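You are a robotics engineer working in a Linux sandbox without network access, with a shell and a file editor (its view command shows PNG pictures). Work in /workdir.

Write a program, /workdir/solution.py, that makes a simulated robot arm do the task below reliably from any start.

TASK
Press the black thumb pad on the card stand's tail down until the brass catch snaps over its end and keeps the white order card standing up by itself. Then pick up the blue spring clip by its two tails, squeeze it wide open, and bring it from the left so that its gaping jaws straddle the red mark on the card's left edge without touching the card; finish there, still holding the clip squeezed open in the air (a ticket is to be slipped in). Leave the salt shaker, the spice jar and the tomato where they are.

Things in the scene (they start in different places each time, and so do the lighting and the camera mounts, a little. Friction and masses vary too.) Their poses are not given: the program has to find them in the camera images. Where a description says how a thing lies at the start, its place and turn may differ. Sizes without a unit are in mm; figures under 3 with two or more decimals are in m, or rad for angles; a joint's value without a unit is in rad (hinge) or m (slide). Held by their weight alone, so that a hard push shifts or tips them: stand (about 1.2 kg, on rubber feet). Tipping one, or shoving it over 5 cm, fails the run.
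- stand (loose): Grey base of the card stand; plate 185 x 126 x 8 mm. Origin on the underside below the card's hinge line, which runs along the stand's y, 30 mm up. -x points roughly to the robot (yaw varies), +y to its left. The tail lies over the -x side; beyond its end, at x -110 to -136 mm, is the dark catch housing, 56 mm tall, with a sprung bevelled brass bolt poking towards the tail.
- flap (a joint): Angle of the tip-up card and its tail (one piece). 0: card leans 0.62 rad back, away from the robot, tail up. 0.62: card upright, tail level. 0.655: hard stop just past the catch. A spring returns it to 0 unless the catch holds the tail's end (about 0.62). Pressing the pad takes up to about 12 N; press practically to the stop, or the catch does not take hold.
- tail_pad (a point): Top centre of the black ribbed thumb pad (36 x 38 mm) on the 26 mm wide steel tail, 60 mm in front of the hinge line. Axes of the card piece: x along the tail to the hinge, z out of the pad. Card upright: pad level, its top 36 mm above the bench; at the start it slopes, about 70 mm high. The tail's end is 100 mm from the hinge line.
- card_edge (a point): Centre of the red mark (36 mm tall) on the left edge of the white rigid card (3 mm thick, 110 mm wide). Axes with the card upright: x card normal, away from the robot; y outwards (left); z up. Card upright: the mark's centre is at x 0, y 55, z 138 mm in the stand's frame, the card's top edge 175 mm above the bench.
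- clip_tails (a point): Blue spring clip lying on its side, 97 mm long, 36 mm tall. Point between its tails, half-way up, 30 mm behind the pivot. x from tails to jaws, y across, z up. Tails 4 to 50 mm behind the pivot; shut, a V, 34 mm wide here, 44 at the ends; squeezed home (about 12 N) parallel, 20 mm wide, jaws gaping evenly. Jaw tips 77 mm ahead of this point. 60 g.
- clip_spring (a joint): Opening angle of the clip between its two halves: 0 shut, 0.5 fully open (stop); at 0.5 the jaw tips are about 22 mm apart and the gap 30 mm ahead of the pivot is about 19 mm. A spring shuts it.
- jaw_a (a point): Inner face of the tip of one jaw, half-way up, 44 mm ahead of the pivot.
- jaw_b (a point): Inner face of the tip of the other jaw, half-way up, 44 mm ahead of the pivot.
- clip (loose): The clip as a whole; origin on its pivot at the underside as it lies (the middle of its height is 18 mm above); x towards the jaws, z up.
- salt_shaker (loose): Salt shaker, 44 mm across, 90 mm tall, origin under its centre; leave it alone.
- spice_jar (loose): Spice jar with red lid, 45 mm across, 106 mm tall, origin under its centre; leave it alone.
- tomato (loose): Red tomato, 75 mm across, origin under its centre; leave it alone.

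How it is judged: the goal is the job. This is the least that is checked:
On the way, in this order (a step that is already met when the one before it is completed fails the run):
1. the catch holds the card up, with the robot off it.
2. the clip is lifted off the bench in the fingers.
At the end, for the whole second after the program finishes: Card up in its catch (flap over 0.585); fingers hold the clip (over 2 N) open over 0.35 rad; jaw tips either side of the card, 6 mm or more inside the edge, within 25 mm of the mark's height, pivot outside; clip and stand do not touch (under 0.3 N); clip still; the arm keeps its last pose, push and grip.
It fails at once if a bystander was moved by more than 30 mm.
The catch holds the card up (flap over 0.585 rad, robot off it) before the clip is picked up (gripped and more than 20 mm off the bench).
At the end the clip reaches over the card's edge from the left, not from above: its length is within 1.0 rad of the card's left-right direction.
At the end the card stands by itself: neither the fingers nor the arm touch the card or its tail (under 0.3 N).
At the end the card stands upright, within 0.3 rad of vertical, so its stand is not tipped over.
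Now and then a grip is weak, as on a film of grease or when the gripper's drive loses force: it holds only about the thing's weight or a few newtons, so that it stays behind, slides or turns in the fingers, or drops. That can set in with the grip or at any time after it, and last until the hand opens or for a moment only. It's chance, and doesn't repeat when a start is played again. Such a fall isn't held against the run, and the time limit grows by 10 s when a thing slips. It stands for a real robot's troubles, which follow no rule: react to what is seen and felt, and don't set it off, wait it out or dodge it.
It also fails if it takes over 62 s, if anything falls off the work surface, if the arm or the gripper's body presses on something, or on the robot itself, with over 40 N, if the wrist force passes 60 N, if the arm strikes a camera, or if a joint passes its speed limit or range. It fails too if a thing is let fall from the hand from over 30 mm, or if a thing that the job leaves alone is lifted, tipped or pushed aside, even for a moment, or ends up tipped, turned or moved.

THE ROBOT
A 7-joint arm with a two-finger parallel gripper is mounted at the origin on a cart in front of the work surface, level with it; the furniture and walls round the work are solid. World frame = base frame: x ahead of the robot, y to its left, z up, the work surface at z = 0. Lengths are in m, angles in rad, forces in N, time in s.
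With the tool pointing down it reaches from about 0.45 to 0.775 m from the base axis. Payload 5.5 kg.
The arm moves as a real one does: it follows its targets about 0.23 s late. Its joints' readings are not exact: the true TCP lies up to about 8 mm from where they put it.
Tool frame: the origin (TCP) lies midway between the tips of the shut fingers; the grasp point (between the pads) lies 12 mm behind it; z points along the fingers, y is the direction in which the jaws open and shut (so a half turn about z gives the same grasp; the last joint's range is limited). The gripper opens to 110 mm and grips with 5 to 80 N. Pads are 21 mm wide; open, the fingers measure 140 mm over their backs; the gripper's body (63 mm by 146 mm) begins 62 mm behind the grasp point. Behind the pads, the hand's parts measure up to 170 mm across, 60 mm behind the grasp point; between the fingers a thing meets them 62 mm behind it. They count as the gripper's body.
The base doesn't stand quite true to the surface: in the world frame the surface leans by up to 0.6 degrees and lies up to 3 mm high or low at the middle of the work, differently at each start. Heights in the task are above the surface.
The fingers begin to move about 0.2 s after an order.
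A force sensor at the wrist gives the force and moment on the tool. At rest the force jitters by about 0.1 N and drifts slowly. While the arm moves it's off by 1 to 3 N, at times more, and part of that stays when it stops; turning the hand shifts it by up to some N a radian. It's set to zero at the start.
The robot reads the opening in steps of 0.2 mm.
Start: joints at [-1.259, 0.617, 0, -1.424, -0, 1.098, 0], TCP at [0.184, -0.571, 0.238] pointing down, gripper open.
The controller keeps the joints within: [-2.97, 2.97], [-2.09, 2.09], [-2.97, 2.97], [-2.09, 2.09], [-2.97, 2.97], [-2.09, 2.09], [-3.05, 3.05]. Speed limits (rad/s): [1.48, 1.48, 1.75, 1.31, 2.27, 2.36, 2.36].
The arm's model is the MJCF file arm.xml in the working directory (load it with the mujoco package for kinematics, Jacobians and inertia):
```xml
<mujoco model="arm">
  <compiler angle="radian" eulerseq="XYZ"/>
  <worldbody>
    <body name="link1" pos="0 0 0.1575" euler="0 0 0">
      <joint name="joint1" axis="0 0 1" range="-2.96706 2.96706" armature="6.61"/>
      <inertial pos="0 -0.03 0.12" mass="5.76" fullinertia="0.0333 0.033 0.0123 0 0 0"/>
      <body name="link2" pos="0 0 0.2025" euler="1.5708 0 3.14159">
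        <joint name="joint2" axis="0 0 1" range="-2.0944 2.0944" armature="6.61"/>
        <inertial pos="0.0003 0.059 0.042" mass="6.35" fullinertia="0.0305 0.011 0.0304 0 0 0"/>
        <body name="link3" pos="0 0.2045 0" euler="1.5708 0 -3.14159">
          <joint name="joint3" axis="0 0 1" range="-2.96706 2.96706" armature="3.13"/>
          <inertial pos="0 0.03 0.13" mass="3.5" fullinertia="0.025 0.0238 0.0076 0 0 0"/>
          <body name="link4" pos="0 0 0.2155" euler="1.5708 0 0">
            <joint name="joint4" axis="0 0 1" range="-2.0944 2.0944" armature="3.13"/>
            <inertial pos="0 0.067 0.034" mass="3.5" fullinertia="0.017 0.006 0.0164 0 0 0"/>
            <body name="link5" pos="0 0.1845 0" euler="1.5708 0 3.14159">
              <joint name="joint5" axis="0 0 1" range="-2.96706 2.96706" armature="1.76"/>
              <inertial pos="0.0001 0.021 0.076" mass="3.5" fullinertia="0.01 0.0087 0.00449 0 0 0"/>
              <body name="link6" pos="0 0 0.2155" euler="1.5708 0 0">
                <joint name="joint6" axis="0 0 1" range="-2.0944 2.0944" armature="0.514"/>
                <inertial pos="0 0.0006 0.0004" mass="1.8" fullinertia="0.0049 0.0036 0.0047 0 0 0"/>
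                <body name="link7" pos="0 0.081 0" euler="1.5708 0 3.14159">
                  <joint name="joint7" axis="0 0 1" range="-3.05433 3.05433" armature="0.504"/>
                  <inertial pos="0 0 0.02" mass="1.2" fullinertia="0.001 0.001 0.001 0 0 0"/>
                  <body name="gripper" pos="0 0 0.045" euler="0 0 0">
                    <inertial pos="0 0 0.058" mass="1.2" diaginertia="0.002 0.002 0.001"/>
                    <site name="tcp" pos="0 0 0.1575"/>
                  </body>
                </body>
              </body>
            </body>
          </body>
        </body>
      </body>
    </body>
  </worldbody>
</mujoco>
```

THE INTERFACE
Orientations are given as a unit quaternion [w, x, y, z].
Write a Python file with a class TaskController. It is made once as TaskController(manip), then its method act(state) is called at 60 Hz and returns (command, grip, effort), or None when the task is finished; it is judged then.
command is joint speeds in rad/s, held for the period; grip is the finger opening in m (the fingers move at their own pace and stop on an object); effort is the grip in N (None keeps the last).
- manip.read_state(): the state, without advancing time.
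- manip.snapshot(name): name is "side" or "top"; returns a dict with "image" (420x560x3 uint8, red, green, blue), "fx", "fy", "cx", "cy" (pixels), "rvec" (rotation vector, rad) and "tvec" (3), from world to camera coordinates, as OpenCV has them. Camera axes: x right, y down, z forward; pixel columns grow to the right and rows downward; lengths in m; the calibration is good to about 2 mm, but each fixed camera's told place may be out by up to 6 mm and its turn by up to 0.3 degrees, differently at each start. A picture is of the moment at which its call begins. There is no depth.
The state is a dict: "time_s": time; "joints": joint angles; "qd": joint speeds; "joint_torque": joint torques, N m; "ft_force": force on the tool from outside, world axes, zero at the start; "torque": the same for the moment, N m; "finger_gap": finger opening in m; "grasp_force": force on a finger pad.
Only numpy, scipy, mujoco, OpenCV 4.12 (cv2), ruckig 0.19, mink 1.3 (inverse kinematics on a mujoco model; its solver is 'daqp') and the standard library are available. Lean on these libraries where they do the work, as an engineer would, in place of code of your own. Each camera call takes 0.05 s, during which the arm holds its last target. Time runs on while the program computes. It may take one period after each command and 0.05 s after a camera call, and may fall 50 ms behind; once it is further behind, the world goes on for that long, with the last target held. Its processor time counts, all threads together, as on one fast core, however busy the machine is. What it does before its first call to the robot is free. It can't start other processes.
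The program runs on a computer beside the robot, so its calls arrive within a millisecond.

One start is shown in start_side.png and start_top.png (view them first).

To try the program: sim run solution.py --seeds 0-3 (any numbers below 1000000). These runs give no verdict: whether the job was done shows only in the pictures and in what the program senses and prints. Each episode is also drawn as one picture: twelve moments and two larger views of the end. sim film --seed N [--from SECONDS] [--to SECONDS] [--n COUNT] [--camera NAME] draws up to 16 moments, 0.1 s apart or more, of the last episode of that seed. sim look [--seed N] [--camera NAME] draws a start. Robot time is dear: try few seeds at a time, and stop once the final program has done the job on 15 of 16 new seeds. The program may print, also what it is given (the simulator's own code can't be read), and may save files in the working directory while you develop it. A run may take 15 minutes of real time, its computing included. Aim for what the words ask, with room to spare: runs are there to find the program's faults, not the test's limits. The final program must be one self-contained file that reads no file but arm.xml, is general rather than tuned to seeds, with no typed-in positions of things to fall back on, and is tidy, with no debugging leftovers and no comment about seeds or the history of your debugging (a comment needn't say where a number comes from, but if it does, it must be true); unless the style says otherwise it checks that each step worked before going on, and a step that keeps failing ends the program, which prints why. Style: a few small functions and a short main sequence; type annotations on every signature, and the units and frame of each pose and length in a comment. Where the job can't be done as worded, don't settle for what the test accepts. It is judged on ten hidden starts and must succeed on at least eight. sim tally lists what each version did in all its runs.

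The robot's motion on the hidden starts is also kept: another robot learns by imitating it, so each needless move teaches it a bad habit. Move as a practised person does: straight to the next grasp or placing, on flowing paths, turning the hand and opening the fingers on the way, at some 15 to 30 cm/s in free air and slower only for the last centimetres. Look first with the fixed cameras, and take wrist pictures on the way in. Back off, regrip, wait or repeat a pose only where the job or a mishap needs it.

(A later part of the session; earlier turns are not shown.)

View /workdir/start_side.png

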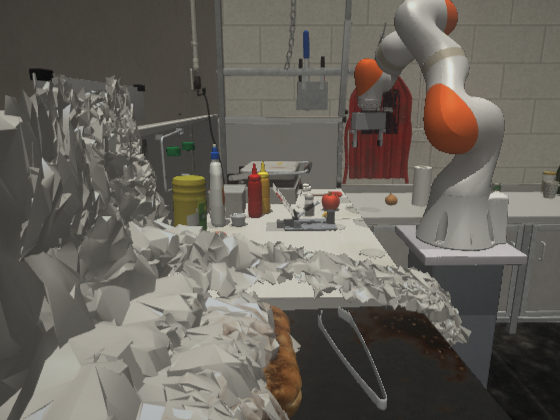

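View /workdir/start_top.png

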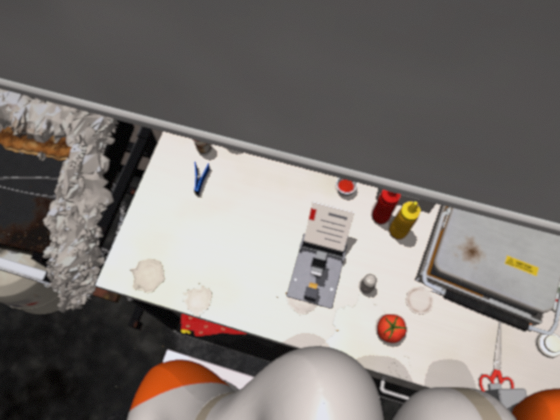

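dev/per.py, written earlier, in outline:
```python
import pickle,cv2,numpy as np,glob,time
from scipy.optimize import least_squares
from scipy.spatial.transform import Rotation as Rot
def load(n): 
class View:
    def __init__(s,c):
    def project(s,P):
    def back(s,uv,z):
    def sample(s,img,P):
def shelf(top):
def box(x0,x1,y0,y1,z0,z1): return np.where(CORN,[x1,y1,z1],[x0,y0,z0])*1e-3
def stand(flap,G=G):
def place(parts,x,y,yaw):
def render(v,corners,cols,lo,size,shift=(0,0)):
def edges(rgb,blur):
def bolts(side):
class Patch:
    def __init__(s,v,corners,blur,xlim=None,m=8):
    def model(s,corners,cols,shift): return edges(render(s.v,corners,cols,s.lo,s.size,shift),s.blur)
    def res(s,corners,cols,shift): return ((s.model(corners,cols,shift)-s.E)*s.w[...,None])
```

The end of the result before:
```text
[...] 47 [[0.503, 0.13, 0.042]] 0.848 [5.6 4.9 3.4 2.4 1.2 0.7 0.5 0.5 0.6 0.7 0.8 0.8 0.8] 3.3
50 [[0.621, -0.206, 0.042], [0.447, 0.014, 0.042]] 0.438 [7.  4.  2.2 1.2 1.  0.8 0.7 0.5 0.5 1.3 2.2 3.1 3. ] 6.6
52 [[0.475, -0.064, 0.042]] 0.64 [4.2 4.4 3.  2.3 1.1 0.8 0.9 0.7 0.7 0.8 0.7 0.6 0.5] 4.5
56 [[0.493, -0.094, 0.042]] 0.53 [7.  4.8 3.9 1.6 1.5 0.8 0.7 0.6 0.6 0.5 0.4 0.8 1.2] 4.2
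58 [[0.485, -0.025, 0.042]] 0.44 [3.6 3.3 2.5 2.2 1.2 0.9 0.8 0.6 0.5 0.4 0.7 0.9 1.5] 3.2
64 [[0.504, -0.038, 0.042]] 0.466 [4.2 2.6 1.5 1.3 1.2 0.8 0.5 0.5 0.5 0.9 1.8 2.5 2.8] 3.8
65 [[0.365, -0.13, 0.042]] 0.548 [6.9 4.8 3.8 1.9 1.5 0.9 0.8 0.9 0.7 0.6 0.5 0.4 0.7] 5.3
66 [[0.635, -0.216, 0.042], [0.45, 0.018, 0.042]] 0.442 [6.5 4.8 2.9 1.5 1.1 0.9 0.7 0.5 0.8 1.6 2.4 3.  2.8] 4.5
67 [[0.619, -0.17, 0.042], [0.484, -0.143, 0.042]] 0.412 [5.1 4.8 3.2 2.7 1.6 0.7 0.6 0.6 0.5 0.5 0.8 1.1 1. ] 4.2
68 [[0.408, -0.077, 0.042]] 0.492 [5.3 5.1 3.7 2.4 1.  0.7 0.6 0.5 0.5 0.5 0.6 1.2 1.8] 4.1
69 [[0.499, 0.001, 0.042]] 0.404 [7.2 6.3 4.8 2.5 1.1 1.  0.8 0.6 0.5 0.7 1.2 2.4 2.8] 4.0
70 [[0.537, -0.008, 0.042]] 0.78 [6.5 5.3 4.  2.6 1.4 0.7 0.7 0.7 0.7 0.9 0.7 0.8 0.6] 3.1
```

```bash
cd /workdir/dev; cat >> per.py <<'E'
def xlimit(t):
    xs,e=shelf(t); return xs[np.argmax(e<2.0)] if e.min()<2 else 1.0
def coarse(s,parts):
    cols=np.array([c for _,c in parts],float); best=None
    for b in bolts(s):
        for yaw in np.arange(-0.4,0.41,0.1):
            p=[b[0]+0.104*np.cos(yaw),b[1]+0.104*np.sin(yaw),yaw]
            c=place(parts,*p); pa=Patch(s,c,0.7)
            M=pa.model(c,cols,(0,0))[3:-3,3:-3]
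            sc=cv2.matchTemplate(pa.E,M,cv2.TM_CCORR_NORMED)
            _,v,_,loc=cv2.minMaxLoc(sc)
            if best is None or v>best[0]:
                o=np.array([p[0],p[1],0.]); o=s.back(s.project(o)+np.array(loc)-3,0)
                best=(v,[o[0],o[1],yaw])
    return best
def fit(t,s,use_top=True,G=G,p0=None):
    parts=stand(0,G); cols=np.array([c for _,c in parts],float)
    if p0 is None: v,p0=coarse(s,parts)
    ps=Patch(s,place(parts,*p0[:3]),0.7)
    f1=lambda p: ps.res(place(parts,*p[:3]),cols,p[3:5]).reshape(-1,4)
    st=np.array([.0015,.003,.02,.5,.5,.5,.5]); sg=np.array([.05,.05,.3,1.3,1.3,1.5,1.5])
    p0=np.r_[p0[:3],0,0,0,0]
    p,C=gn(f1,p0[:5],st[:5],(p0[:5],sg[:5]))
    if not use_top: return p,C
    c=place(parts,*p[:3]); pt=Patch(t,c,1.2,xlimit(t),m=22)
    M=pt.model(c,cols,(0,0))[16:-16,16:-16]
    sc=cv2.matchTemplate(pt.E*pt.w[...,None],M,cv2.TM_CCORR)
    _,v,_,loc=cv2.minMaxLoc(sc)
    p=np.r_[p,np.array(loc)-16.]
    f2=lambda p: np.vstack([f1(p),pt.res(place(parts,*p[:3]),cols,p[5:7]).reshape(-1,4)])
    p,C=gn(f2,p,st,(p0,sg))
    return p,C,ps,pt
def overlay(pa,parts,p,sh,k=7):
    im=cv2.resize(pa.crop,None,fx=k,fy=k,interpolation=cv2.INTER_NEAREST).astype('uint8')
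    m=cv2.resize(render(pa.v,place(parts,*p),np.array([c for _,c in parts],float),pa.lo,pa.size,sh),None,fx=k,fy=k,interpolation=cv2.INTER_LINEAR).astype('uint8')
    e=cv2.Canny(m,10,25)>0; o=im.copy(); o[e]=(0,255,0)
    return o,m
def sheet(ims,cols,fn):
    H=max(i.shape[0] for i in ims);W=max(i.shape[1] for i in ims)
    ims=[cv2.copyMakeBorder(i,0,H-i.shape[0],0,W-i.shape[1],0) for i in ims]
    while len(ims)%cols: ims.append(ims[0]*0)
    cv2.imwrite(fn,np.vstack([np.hstack(ims[i:i+cols]) for i in range(0,len(ims),cols)])[...,::-1])
E
cat > t2.py <<'E'
from per import *
np.set_printoptions(precision=3,suppress=True,linewidth=150)
A=[];B=[]
for n in (9,5,11,28):
    t,s=load(n); t0=time.time(); p,C,ps,pt=fit(t,s); print(n,p,np.sqrt(np.diag(C)),time.time()-t0)
    A+=[overlay(ps,stand(0),p[:3],p[3:5],6)[0]]; B+=[overlay(pt,stand(0),p[:3],p[5:7],6)[0][100:-100,110:-110]]
sheet(A+B,4,'../pics/a.png')
E
python t2.py
```

View /workdir/pics/a.png

```text
9 [ 0.614 -0.046  0.13   0.627  2.883  3.049  2.752] [0.001 0.001 0.003 0.467 0.151 0.498 0.488] 1.0975074768066406
5 [ 0.555 -0.13  -0.12   0.722  1.2   -0.527  2.565] [0.001 0.001 0.003 0.382 0.128 0.483 0.44 ] 1.180774450302124
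11 [ 0.546 -0.154 -0.234 -1.125  0.249 -1.229  6.342] [0.002 0.002 0.003 0.467 0.143 0.539 0.555] 1.305753469467163
28 [ 0.641  0.071  0.114 -0.043  0.59  -3.105 -0.538] [0.002 0.001 0.003 0.556 0.169 0.513 0.534] 0.9795637130737305
```

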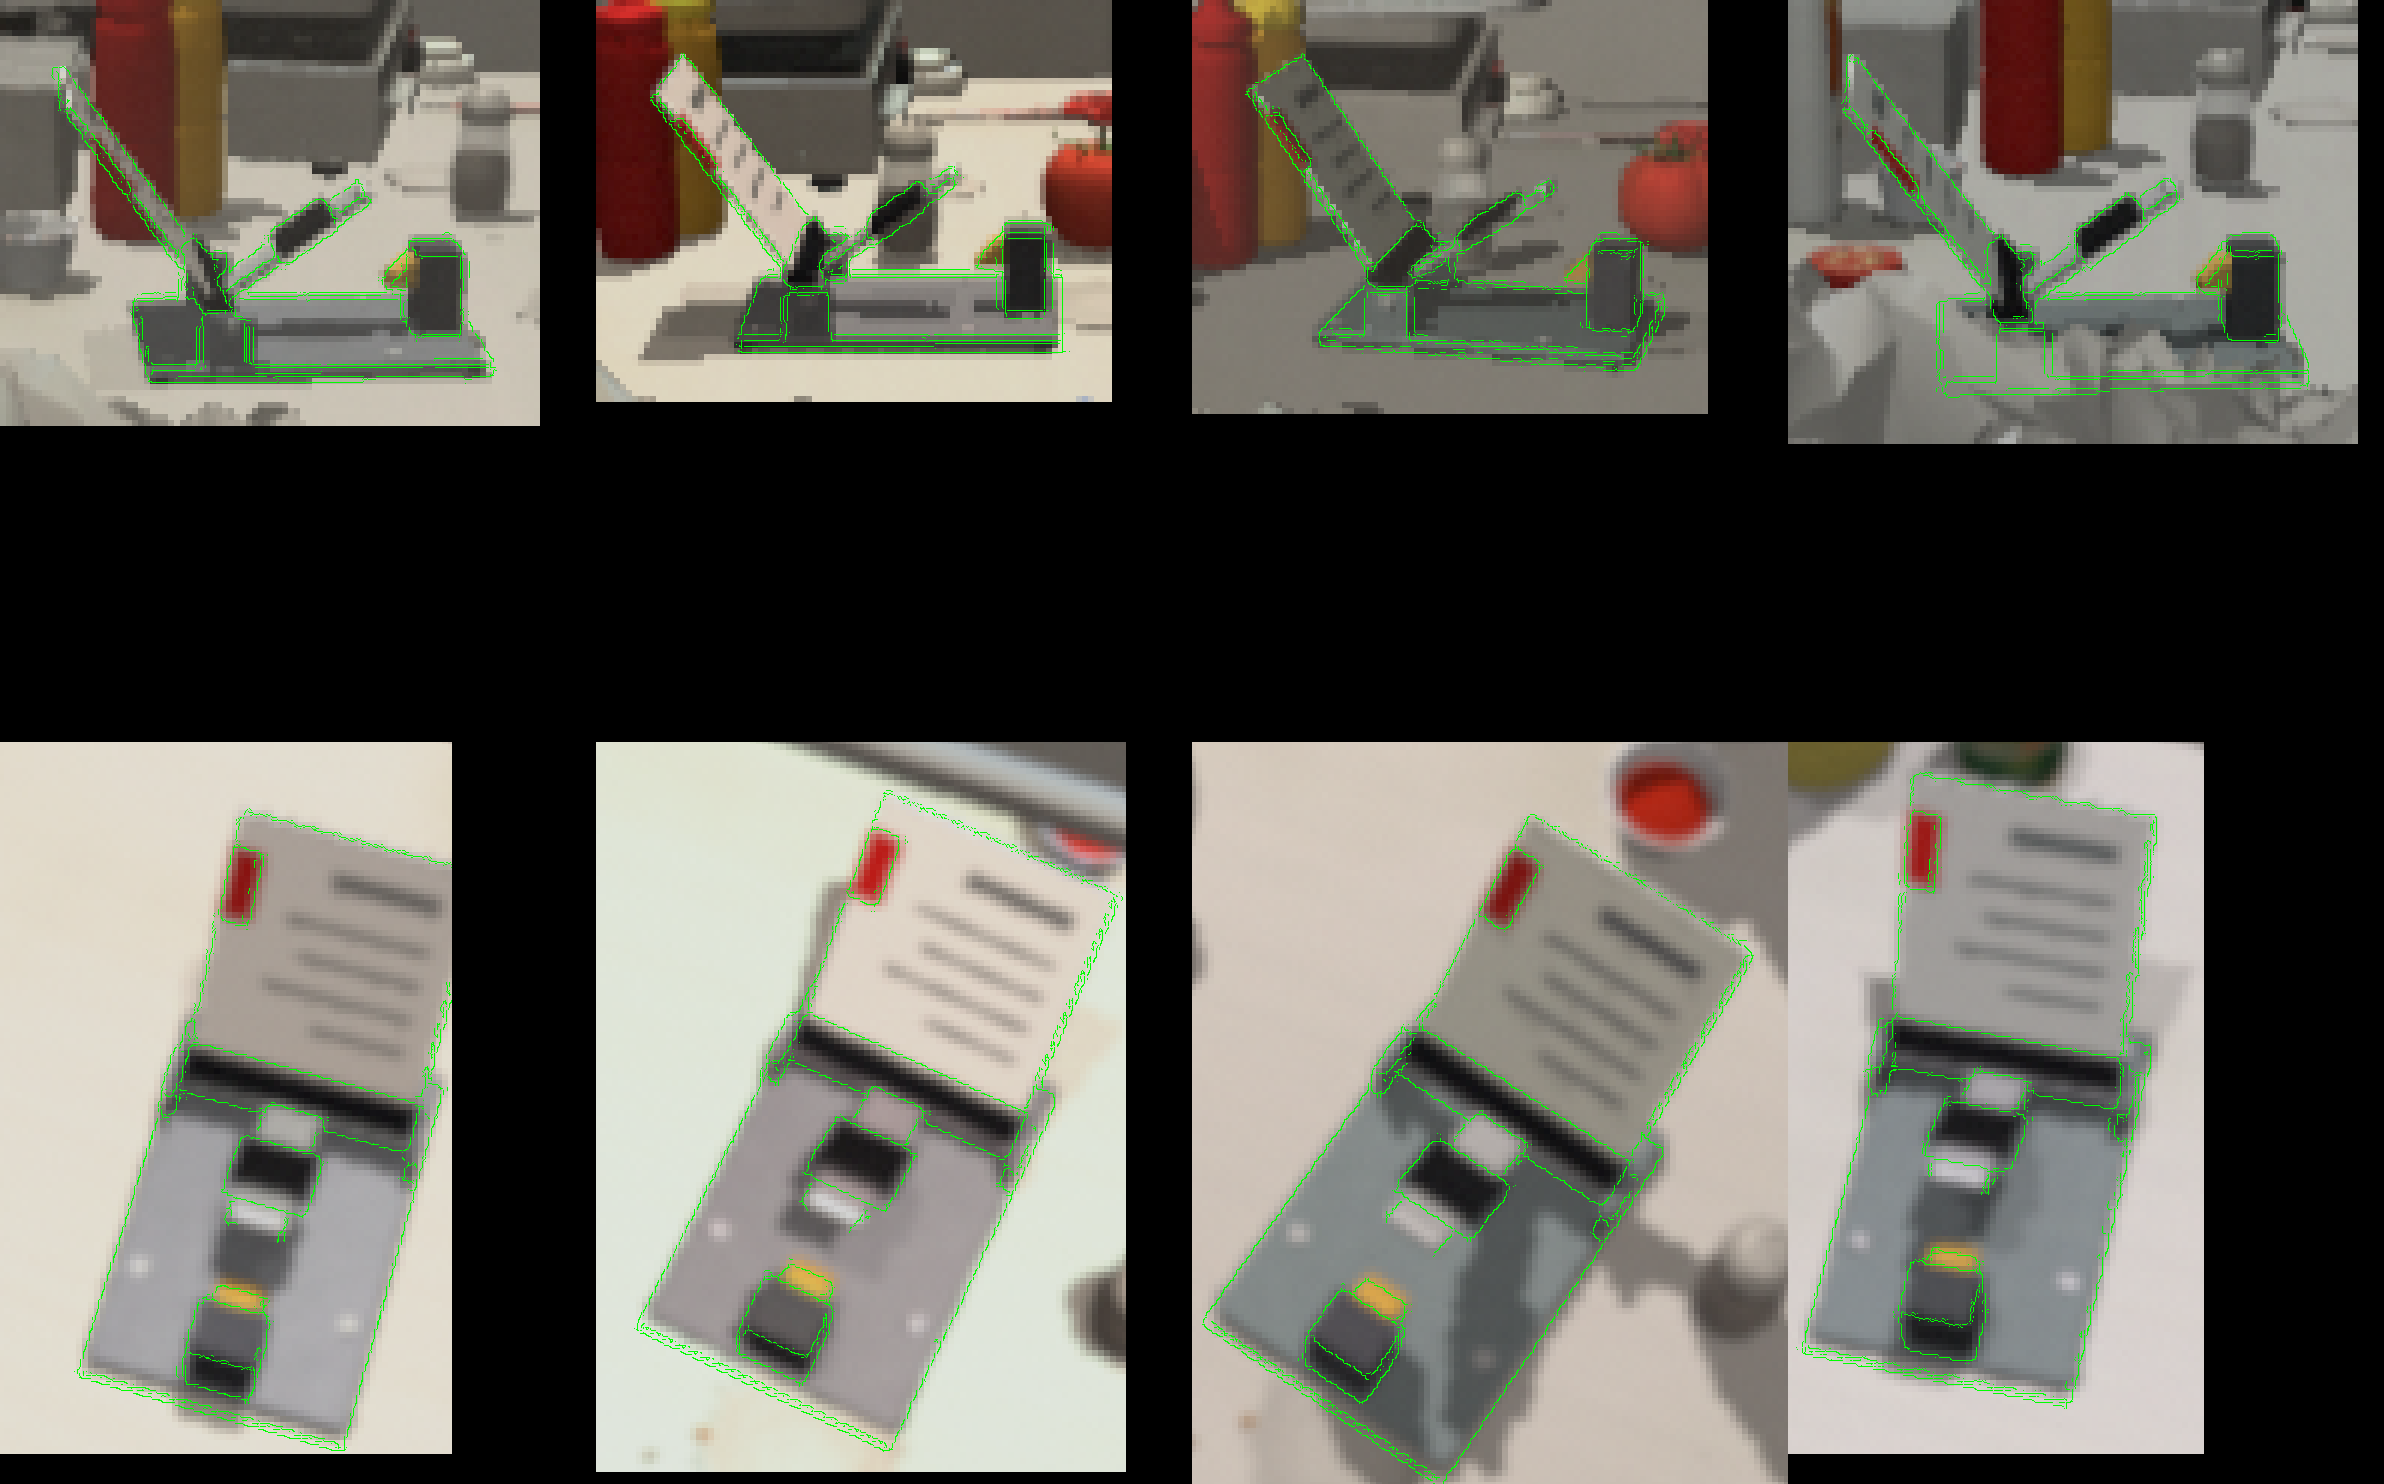

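```bash
cd /workdir/dev; cat >> per.py <<'E'
def fit2(t,s,G=G):
    parts=stand(0,G); cols=np.array([c for _,c in parts],float)
    v,p0=coarse(s,parts); p0=np.array(p0)
    ps=Patch(s,place(parts,*p0),0.7,m=5)
    a,Ca=gn(lambda p: ps.res(place(parts,*p),cols,0).reshape(-1,4),p0,np.array([.0015,.004,.02]),(p0,np.array([.05,.05,.3])))
    c=place(parts,*a); xl=xlimit(t); pt=Patch(t,c,1.2,xl,m=22)
    if (c[0,:,0]<xl-0.006).sum()<2: return v,a,None,ps,pt
    M=pt.model(c,cols,(0,0))[18:-18,18:-18]
    Mm=M*pt.w[18:-18,18:-18,None]
    sc=cv2.matchTemplate(pt.E*pt.w[...,None],M,cv2.TM_CCORR)
    _,_,_,loc=cv2.minMaxLoc(sc)
    o=t.back(t.project(np.r_[a[:2],0])+np.array(loc)-18,0); p0=np.r_[o[:2],a[2]]
    pt=Patch(t,place(parts,*p0),1.2,xl,m=5)
    b,Cb=gn(lambda p: pt.res(place(parts,*p),cols,0).reshape(-1,4),p0,np.array([.0015,.0015,.02]),(p0,np.array([.01,.01,.03])))
    return v,a,b,ps,pt
E
cat > t3.py <<'E'
from per import *
import json,os
np.set_printoptions(precision=3,suppress=True,linewidth=150)
if os.path.exists('G.json'): G.update(json.load(open('G.json')))
R={}
for n in SEEDS:
    t,s=load(n); t0=time.time(); R[n]=r=fit2(t,s); v,a,b=r[:3]
    print(n,round(v,2),a,b,None if b is None else (a-b)*1000,round(xlimit(t)-a[0]+.145,3),round(time.time()-t0,2))
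keys=[k for k in G if k not in('hx1','hz','padw','padl','padz1','tend','cz')]
items=[[r[3],r[1]] for r in R.values()]+[[r[4],r[2]] for n,r in R.items() if r[2] is not None and r[4].w.mean()>.4]
cols=np.array([c for _,c in stand(0)],float); G0=dict(G)
for it in range(4):
    H=np.eye(len(keys))*.02; g=np.zeros(len(keys))
    for it_ in items:
        pa,p=it_
        f=lambda p,G: pa.res(place(stand(0,G),*p),cols,0).reshape(-1,4)
        r=f(p,G); w=np.repeat(1/(1+(r**2).sum(1)/.06**2),4)*10
        Jp=np.stack([(f(p+e,G)-f(p-e,G)).ravel()/2 for e in np.diag([.0015,.003,.02])],1)
        Jg=np.stack([(f(p,{**G,k:G[k]+1.2})-f(p,{**G,k:G[k]-1.2})).ravel()/2.4 for k in keys],1)
        A=np.linalg.pinv((Jp.T*w)@Jp); it_[1]=p-A@((Jp.T*w)@r.ravel())*[.0015,.003,.02]
        Jg=Jg-Jp@(A@((Jp.T*w)@Jg)); H+=(Jg.T*w)@Jg; g+=(Jg.T*w)@r.ravel()
    d=-np.linalg.solve(H,g)
    for k,x in zip(keys,d): G[k]+=float(np.clip(x,-2,2))
    print({k:round(G[k],1) for k in keys})
json.dump(G,open('G.json','w'))
E
python t3.py
```

```text
0 0.48 [ 0.54  -0.027 -0.066] [ 0.542 -0.047 -0.061] [-2.392 20.384 -4.422] 0.241 0.46
1 0.44 [0.643 0.078 0.197] [0.643 0.086 0.216] [ -0.596  -7.808 -18.963] 0.036 0.49
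2 0.41 [ 0.536  0.038 -0.204] [ 0.533  0.007 -0.205] [ 3.803 30.591  0.651] 0.275 0.69
3 0.5 [ 0.627 -0.003 -0.013] [0.633 0.001 0.016] [ -5.624  -3.522 -28.828] 0.024 0.66
4 0.44 [ 0.606 -0.108 -0.197] [ 0.597 -0.116 -0.179] [  8.368   8.404 -18.232] 0.055 0.68
5 0.48 [ 0.553 -0.116 -0.107] [ 0.548 -0.131 -0.123] [ 5.851 15.297 16.038] 0.314 0.64
6 0.44 [ 0.579 -0.124 -0.081] [ 0.583 -0.125 -0.063] [ -3.292   0.492 -17.976] 0.204 0.87
7 0.44 [ 0.504 -0.068 -0.146] [ 0.503 -0.068 -0.133] [  0.976   0.525 -13.889] 0.153 0.54
8 0.46 [ 0.629 -0.02   0.091] [0.629 0.003 0.138] [  0.026 -22.523 -47.626] 0.328 0.59
9 0.49 [ 0.612 -0.017  0.135] [ 0.61  -0.057  0.13 ] [ 2.351 39.783  4.166] 0.379 0.46
10 0.44 [ 0.601 -0.044 -0.187] [ 0.601 -0.055 -0.18 ] [-0.66  10.551 -7.152] 0.132 0.53
11 0.34 [ 0.55  -0.151 -0.225] [ 0.528 -0.157 -0.235] [22.041  5.8   10.391] 0.443 0.52
13 0.45 [ 0.644  0.006 -0.118] [ 0.654  0.012 -0.117] [-9.549 -5.99  -0.991] 0.051 0.44
20 0.42 [ 0.558  0.023 -0.083] [ 0.552  0.025 -0.076] [ 6.057 -1.873 -6.775] 0.013 0.55
21 0.49 [ 0.489 -0.09  -0.031] [ 0.5   -0.088 -0.023] [-11.362  -1.269  -7.947] 0.152 0.44
22 0.37 [ 0.507 -0.166  0.089] [ 0.507 -0.177  0.091] [ 0.47  11.308 -1.975] 0.046 0.49
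23 0.36 [ 0.563 -0.115 -0.199] [ 0.56  -0.12  -0.191] [ 3.267  4.798 -8.459] 0.23 0.75
25 0.44 [ 0.542 -0.147 -0.083] [ 0.539 -0.155 -0.066] [  2.509   7.864 -16.815] 0.259 0.55
28 0.44 [0.642 0.075 0.092] [0.64  0.08  0.115] [  1.386  -4.713 -22.948] 0.421 0.51
29 0.45 [ 0.541 -0.175  0.169] [ 0.533 -0.195  0.231] [  7.401  20.336 -62.201] 0.138 0.52
34 0.5 [ 0.546 -0.071  0.103] [ 0.551 -0.084  0.097] [-4.798 13.19   6.357] 0.047 0.59
37 0.41 [ 0.516 -0.095  0.089] [ 0.516 -0.086  0.108] [ -0.344  -9.69  -18.255] 0.133 0.52
41 0.39 [ 0.6   -0.008  0.083] [0.597 0.036 0.153] [  2.643 -44.356 -69.333] 0.301 0.57
44 0.5 [ 0.575 -0.095 -0.116] [ 0.579 -0.09  -0.105] [ -3.801  -5.192 -11.181] 0.086 0.61
47 0.47 [ 0.602  0.1   -0.203] [ 0.612  0.085 -0.196] [-9.661 14.745 -6.377] 0.389 0.59
50 0.42 [0.549 0.033 0.208] [0.549 0.016 0.23 ] [  0.523  17.291 -22.53 ] 0.03 0.81
52 0.36 [ 0.574 -0.095 -0.279] [ 0.574 -0.095 -0.247] [ -0.392  -0.139 -31.982] 0.209 0.53
56 0.43 [ 0.598 -0.086  0.049] [ 0.603 -0.1    0.073] [ -4.918  13.241 -24.343] 0.073 0.56
58 0.42 [ 0.591 -0.011  0.114] None None -0.008 0.39
64 0.47 [ 0.607 -0.051 -0.071] None None -0.002 0.32
65 0.42 [ 0.47  -0.137 -0.153] [ 0.475 -0.127 -0.141] [ -5.07  -10.281 -11.463] 0.219 0.53
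66 0.5 [0.555 0.021 0.049] [0.541 0.007 0.042] [13.233 13.794  6.958] 0.028 0.8
67 0.37 [ 0.587 -0.141  0.   ] None None -0.032 0.57
68 0.43 [ 0.513 -0.073  0.019] [ 0.525 -0.086  0.061] [-11.745  12.848 -41.271] 0.122 0.42
69 0.48 [ 0.601 -0.012 -0.109] None None -0.054 0.34
70 0.35 [0.641 0.001 0.112] [0.638 0.007 0.169] [  2.741  -5.881 -56.635] 0.282 0.56
{'px0': -143.7, 'pz0': 1.6, 'pz1': 8.2, 'hw': 15.5, 'hx0': -135.6, 'bx': -94.5, 'bz0': 35.6, 'bz1': 49.8, 'bw': 10.4, 'padz0': -1.6, 'tz': 2.5, 'holdx': 4.7, 'holdz': 16.8, 'holdz0': -2.5, 'holdw': 54.7, 'chx': 11.9, 'chz': 36.1, 'chy': 56.9, 'mw': 12.0}
{'px0': -142.4, 'pz0': 2.0, 'pz1': 7.7, 'hw': 15.3, 'hx0': -135.2, 'bx': -94.1, 'bz0': 36.0, 'bz1': 49.7, 'bw': 10.2, 'padz0': -0.3, 'tz': 2.0, 'holdx': 4.3, 'holdz': 16.0, 'holdz0': -2.0, 'holdw': 54.7, 'chx': 11.8, 'chz': 36.2, 'chy': 56.9, 'mw': 11.5}
{'px0': -141.4, 'pz0': 2.3, 'pz1': 7.4, 'hw': 15.3, 'hx0': -134.9, 'bx': -93.9, 'bz0': 36.4, 'bz1': 49.8, 'bw': 10.2, 'padz0': 1.3, 'tz': 1.7, 'holdx': 3.9, 'holdz': 15.8, 'holdz0': -1.4, 'holdw': 54.8, 'chx': 11.7, 'chz': 36.3, 'chy': 56.8, 'mw': 11.4}
{'px0': -140.7, 'pz0': 2.5, 'pz1': 7.4, 'hw': 15.3, 'hx0': -134.6, 'bx': -93.7, 'bz0': 36.6, 'bz1': 49.9, 'bw': 10.1, 'padz0': 3.1, 'tz': 1.6, 'holdx': 3.4, 'holdz': 15.9, 'holdz0': -0.7, 'holdw': 54.8, 'chx': 11.5, 'chz': 36.3, 'chy': 56.7, 'mw': 11.2}
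```

```bash
cd /workdir/dev; cat > G.json <<'E'
{"px0":-140.5,"pz0":2,"pz1":8,"hw":15.5,"hx0":-135,"bx":-94,"bz0":36.5,"bz1":50,"bw":10,"padz0":2,"tz":2,"holdx":3.5,"holdz":16,"holdz0":0,"holdw":55,"chx":12,"chz":36,"chy":57,"mw":11}
E
cat >> per.py <<'E'
import json
G.update(json.load(open('/workdir/dev/G.json')))
def blue(rgb):
    b=(rgb[...,2]-rgb[...,0])/(rgb[...,2]+rgb[...,0]+20)
    return np.clip((b-0.08)/0.22,0,1).astype(np.float32)
def clip_pts():
    s=np.linspace(-48,36,13); y=np.where(s<0,8,8+0.107*s); c,n=np.cos(.25),np.sin(.25)
    X,Y=s*c+y*n,y*c-s*n
    return np.array([[a,k*b,z] for a,b in zip(X,Y) for k in(-1,1) for z in (5,18,31)])*1e-3
def world(P,pts):
    c,s=np.cos(P[:,2:]),np.sin(P[:,2:])
    return np.stack([P[:,:1]+c*pts[:,0]-s*pts[:,1],P[:,1:2]+s*pts[:,0]+c*pts[:,1],0*c+pts[:,2]],-1)
def findclip(t,xl,rng=np.random.default_rng(0)):
    b=blue(t.rgb)
    U,V=np.meshgrid(np.arange(560),np.arange(420)); d=np.dstack([(U-t.c[0])/t.f[0],(V-t.c[1])/t.f[1],U*0+1])@t.R
    vis=t.eye[0]-d[...,0]*t.eye[2]/d[...,2]<xl-0.004
    llr=((b-0.35)*vis).astype(np.float32); pts=clip_pts()
    P=rng.uniform([.42,.12,2.0],[.72,.44,4.3],(20000,3))
    for sg in (1,.5,.25,0):
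        sc=t.sample(llr,world(P,pts)).sum(1); w=np.exp((sc-sc.max())/(0.6+3*sg)); w/=w.sum()
        P=P[rng.choice(len(P),4000,p=w)]+rng.normal(size=(4000,3))*[.004,.004,.1]*sg
    return P,sc.max()
E
cat > t4.py <<'E'
from per import *
np.set_printoptions(precision=3,suppress=True,linewidth=150)
ims=[]
for n in SEEDS:
    t,s=load(n); t0=time.time(); P,sc=findclip(t,xlimit(t)); print(n,round(sc,1),P.mean(0),P.std(0),round(time.time()-t0,2))
    if sc>.5:
        m=P.mean(0); uv=t.project(world(m[None],clip_pts())[0]); lo=(uv.mean(0)-25).astype(int)
        im=cv2.resize(t.rgb[lo[1]:lo[1]+50,lo[0]:lo[0]+50],None,fx=7,fy=7,interpolation=cv2.INTER_NEAREST).astype('uint8')
        for p in (uv-lo+.5)*7: cv2.circle(im,tuple(p.astype(int).tolist()),1,(255,0,0),-1)
        cv2.putText(im,str(n),(5,20),0,.7,(255,255,0),2); ims.append(im)
sheet(ims,6,'../pics/a.png')
E
python t4.py
```

View /workdir/pics/a.png

```text
0 36.8 [0.499 0.34  3.19 ] [0.001 0.001 0.019] 2.66
1 28.0 [0.498 0.213 2.791] [0.001 0.001 0.027] 0.56
2 34.7 [0.576 0.196 2.282] [0.001 0.002 0.022] 0.54
3 29.8 [0.463 0.321 2.627] [0.002 0.002 0.027] 0.5
4 15.2 [0.513 0.256 3.156] [0.002 0.003 0.114] 1.63
5 31.6 [0.409 0.181 2.491] [0.001 0.001 0.019] 0.52
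6 12.1 [0.627 0.29  2.761] [0.002 0.003 0.12 ] 0.56
7 19.1 [0.496 0.304 3.407] [0.002 0.001 0.059] 0.51
8 31.0 [0.47  0.23  2.991] [0.001 0.001 0.021] 0.73
9 21.4 [0.641 0.207 3.373] [0.001 0.001 0.015] 0.63
10 0.0 [0.665 0.279 3.145] [0.031 0.093 0.703] 0.56
11 39.3 [0.485 0.239 2.836] [0.001 0.001 0.018] 0.55
13 24.2 [0.412 0.32  2.807] [0.001 0.001 0.021] 1.63
20 0.0 [0.582 0.279 3.191] [0.077 0.089 0.672] 0.67
21 0.0 [0.62  0.271 3.133] [0.059 0.093 0.688] 0.51
22 0.0 [0.579 0.283 3.129] [0.081 0.094 0.689] 0.48
23 29.1 [0.608 0.235 2.818] [0.001 0.001 0.028] 1.64
25 13.4 [0.483 0.262 3.264] [0.002 0.001 0.021] 0.53
28 36.8 [0.593 0.335 3.498] [0.001 0.001 0.015] 0.63
29 3.9 [0.55  0.376 3.494] [0.022 0.031 0.277] 0.48
34 0.0 [0.596 0.281 3.155] [0.072 0.093 0.677] 1.42
37 0.0 [0.628 0.279 3.172] [0.054 0.092 0.697] 0.41
41 14.3 [0.646 0.219 3.39 ] [0.002 0.001 0.017] 0.46
44 0.0 [0.63  0.278 3.194] [0.053 0.094 0.714] 0.48
47 34.8 [0.61  0.268 3.437] [0.001 0.001 0.015] 0.43
50 12.4 [0.435 0.343 3.528] [0.002 0.003 0.119] 1.84
52 36.9 [0.538 0.248 2.851] [0.001 0.001 0.019] 0.46
56 3.3 [0.584 0.294 3.356] [0.057 0.064 0.635] 0.49
58 0.0 [0.591 0.277 3.145] [0.074 0.093 0.669] 0.5
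64 0.0 [0.601 0.281 3.098] [0.07  0.093 0.679] 0.46
65 17.8 [0.541 0.263 2.871] [0.002 0.003 0.12 ] 2.28
66 0.0 [0.59  0.284 3.146] [0.073 0.091 0.668] 0.68
67 0.0 [0.581 0.28  3.166] [0.083 0.093 0.688] 0.46
68 0.0 [0.616 0.276 3.147] [0.059 0.092 0.668] 0.52
69 0.0 [0.572 0.279 3.142] [0.083 0.094 0.682] 1.88
70 33.2 [0.467 0.345 2.598] [0.001 0.001 0.024] 0.49
```

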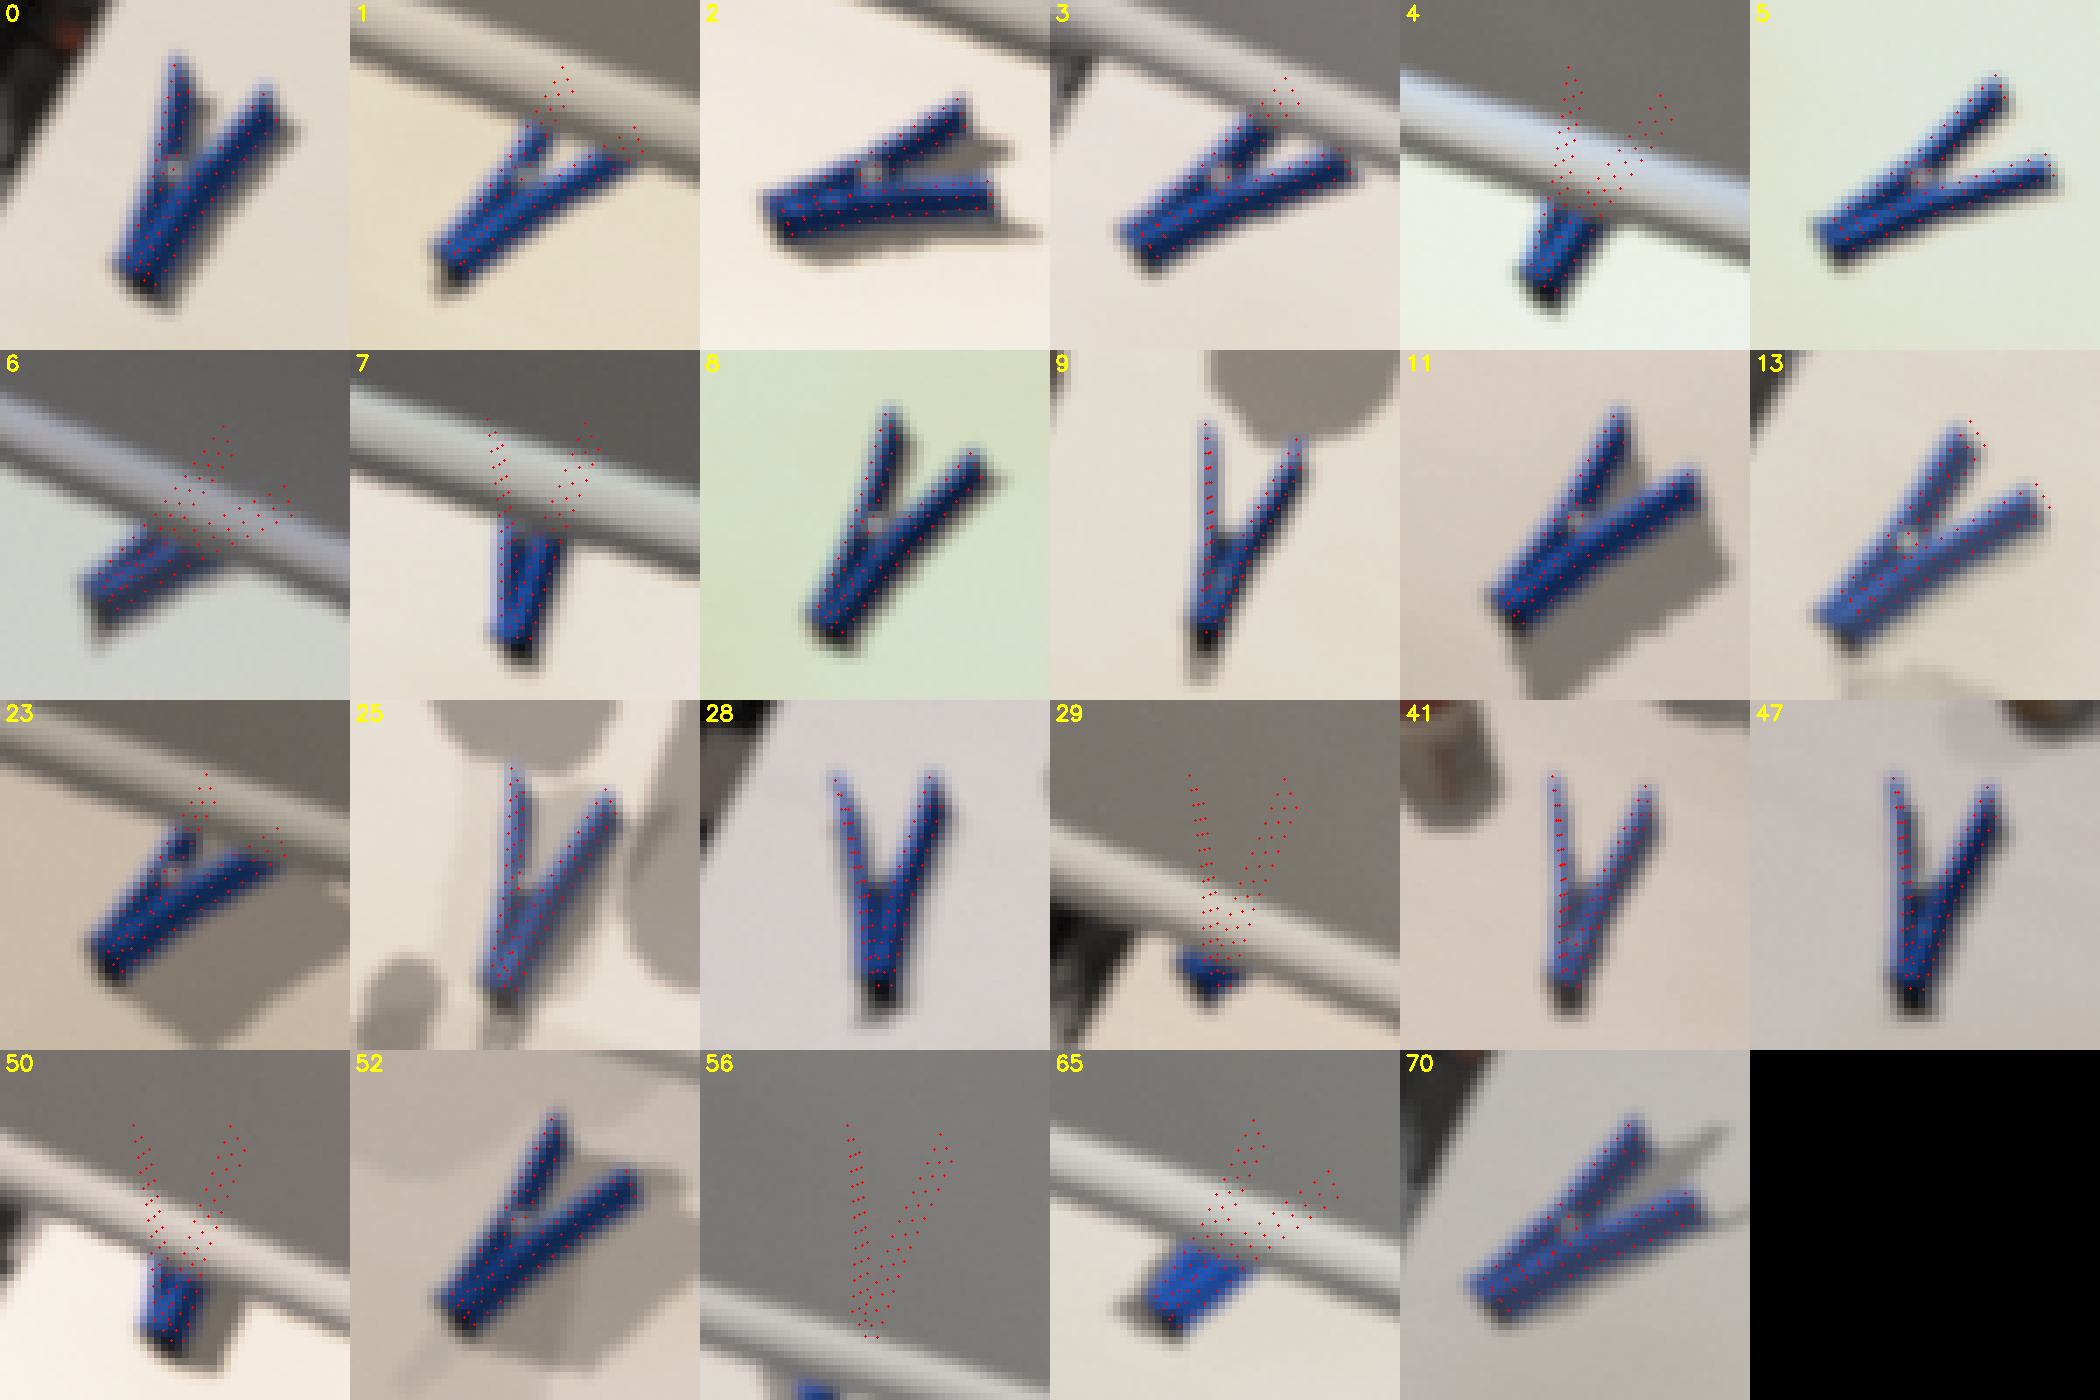

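```bash
cd /workdir/dev; cat > t5.py <<'E'
from per import *
import per
np.set_printoptions(precision=3,suppress=True,linewidth=150)
ref=load(9)[0]
xs=np.arange(0.24,0.42,0.002); ys=np.arange(0.05,0.47,0.002)
P=np.stack(np.broadcast_arrays(xs[:,None],ys[None],0.),-1)
def prep(v): g=np.log(v.sample(v.rgb.mean(2),P)+20); return g
ims=[];rows=[]
L=[(n,load(n)[0]) for n in SEEDS]
import copy
for s in range(12,76):
    if s not in SEEDS:
        v=copy.copy(ref); v.rgb=cv2.imread(f'../looks/top_{s}.png')[...,::-1].astype(np.float32)
        uv=ref.project(np.array([.34,.36,0])).astype(int); T=np.log(ref.rgb.mean(2)+20)[uv[1]-22:uv[1]+30,uv[0]-40:uv[0]+30]
        sc=cv2.matchTemplate(np.log(v.rgb.mean(2)+20)[200:330,60:240],T,cv2.TM_CCOEFF_NORMED); loc=cv2.minMaxLoc(sc)[3]
        v.c=ref.c+np.array(loc)+[60,200]-(uv-[40,22]); L.append((s,v))
for n,t in L:
    xl=xlimit(t)
    if xl<.7: continue
    Pp,sc=findclip(t,xl); m=Pp.mean(0)
    r=t.rgb; red=((r[...,0]-r[...,1])/(r[...,0]+r[...,1]+20)>.2).astype('uint8')
    k,_,st,cen=cv2.connectedComponentsWithStats(red)
    J=[t.back(c,.1) for s_,c in zip(st[1:],cen[1:]) if s_[4]>30]; J=[j for j in J if j[1]>.2 and .55<j[0]<.9 and j[1]<.42]
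    if not J or sc<3: print(n,m,sc); continue
    ax=np.array([np.cos(m[2]),np.sin(m[2])]); tail=m[:2]-.03*ax; d=J[0][:2]-tail
    loc=np.array([d@ax,d@[-ax[1],ax[0]]]); cl=np.linalg.norm(np.maximum(np.abs(loc)-[.0315,.073],0))-.0225
    print(n,m,'jar',J[0][:2],'rel',loc,'clear',round(cl,3))
E
python t5.py
```

```text
5 [0.41  0.18  2.477] 31.352287
8 [0.47  0.23  2.993] jar [0.685 0.239] rel [-0.181 -0.041] clear 0.127
9 [0.641 0.207 3.374] jar [0.681 0.33 ] rel [-0.037 -0.111] clear 0.016
11 [0.485 0.239 2.837] jar [0.693 0.232] rel [-0.171 -0.056] clear 0.117
28 [0.593 0.335 3.5  ] jar [0.7   0.258] rel [-0.043  0.109] clear 0.016
41 [0.646 0.219 3.388] jar [0.677 0.3  ] rel [-0.021 -0.071] clear -0.022
47 [0.61  0.268 3.438] jar [0.719 0.265] rel [-0.074  0.035] clear 0.02
70 [0.467 0.345 2.595] jar [0.708 0.214] rel [-0.244 -0.013] clear 0.19
14 [0.472 0.162 3.587] jar [0.733 0.293] rel [-0.262 -0.006] clear 0.208
15 [0.555 0.176 3.08 ] jar [0.754 0.311] rel [-0.16  -0.147] clear 0.126
16 [0.449 0.199 3.758] 29.970545
18 [0.569 0.242 3.059] jar [0.712 0.274] rel [-0.11  -0.044] clear 0.056
19 [0.574 0.312 3.222] 6.7294307
26 [0.668 0.197 2.809] 21.316904
30 [0.549 0.236 2.834] jar [0.736 0.268] rel [-0.139 -0.087] clear 0.086
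31 [0.582 0.363 3.11 ] jar [0.769 0.288] rel [-0.159  0.069] clear 0.105
36 [0.5   0.322 2.731] jar [0.698 0.285] rel [-0.167 -0.046] clear 0.113
38 [0.475 0.244 3.278] jar [0.726 0.28 ] rel [-0.223 -0.001] clear 0.169
40 [0.505 0.281 2.858] jar [0.746 0.223] rel [-0.218 -0.012] clear 0.164
42 [0.549 0.239 3.306] jar [0.754 0.298] rel [-0.181 -0.025] clear 0.127
45 [0.58  0.288 3.203] 34.357365
46 [0.535 0.282 3.462] jar [0.733 0.303] rel [-0.164  0.042] clear 0.11
49 [0.625 0.243 3.912] jar [0.724 0.305] rel [-0.085  0.025] clear 0.031
51 [0.534 0.152 3.15 ] 39.223
53 [0.545 0.274 3.52 ] jar [0.687 0.23 ] rel [-0.085  0.093] clear 0.035
55 [0.559 0.336 3.615] jar [0.722 0.31 ] rel [-0.103  0.097] clear 0.053
57 [0.415 0.256 3.552] jar [0.733 0.289] rel [-0.275  0.096] clear 0.222
61 [0.517 0.367 3.488] 37.74999
71 [0.495 0.187 2.949] -7.722885
73 [0.471 0.336 3.287] jar [0.663 0.405] rel [-0.17 -0.04] clear 0.116
74 [0.54  0.278 3.298] jar [0.758 0.319] rel [-0.192 -0.007] clear 0.138
75 [0.568 0.232 3.93 ] 15.868325
```

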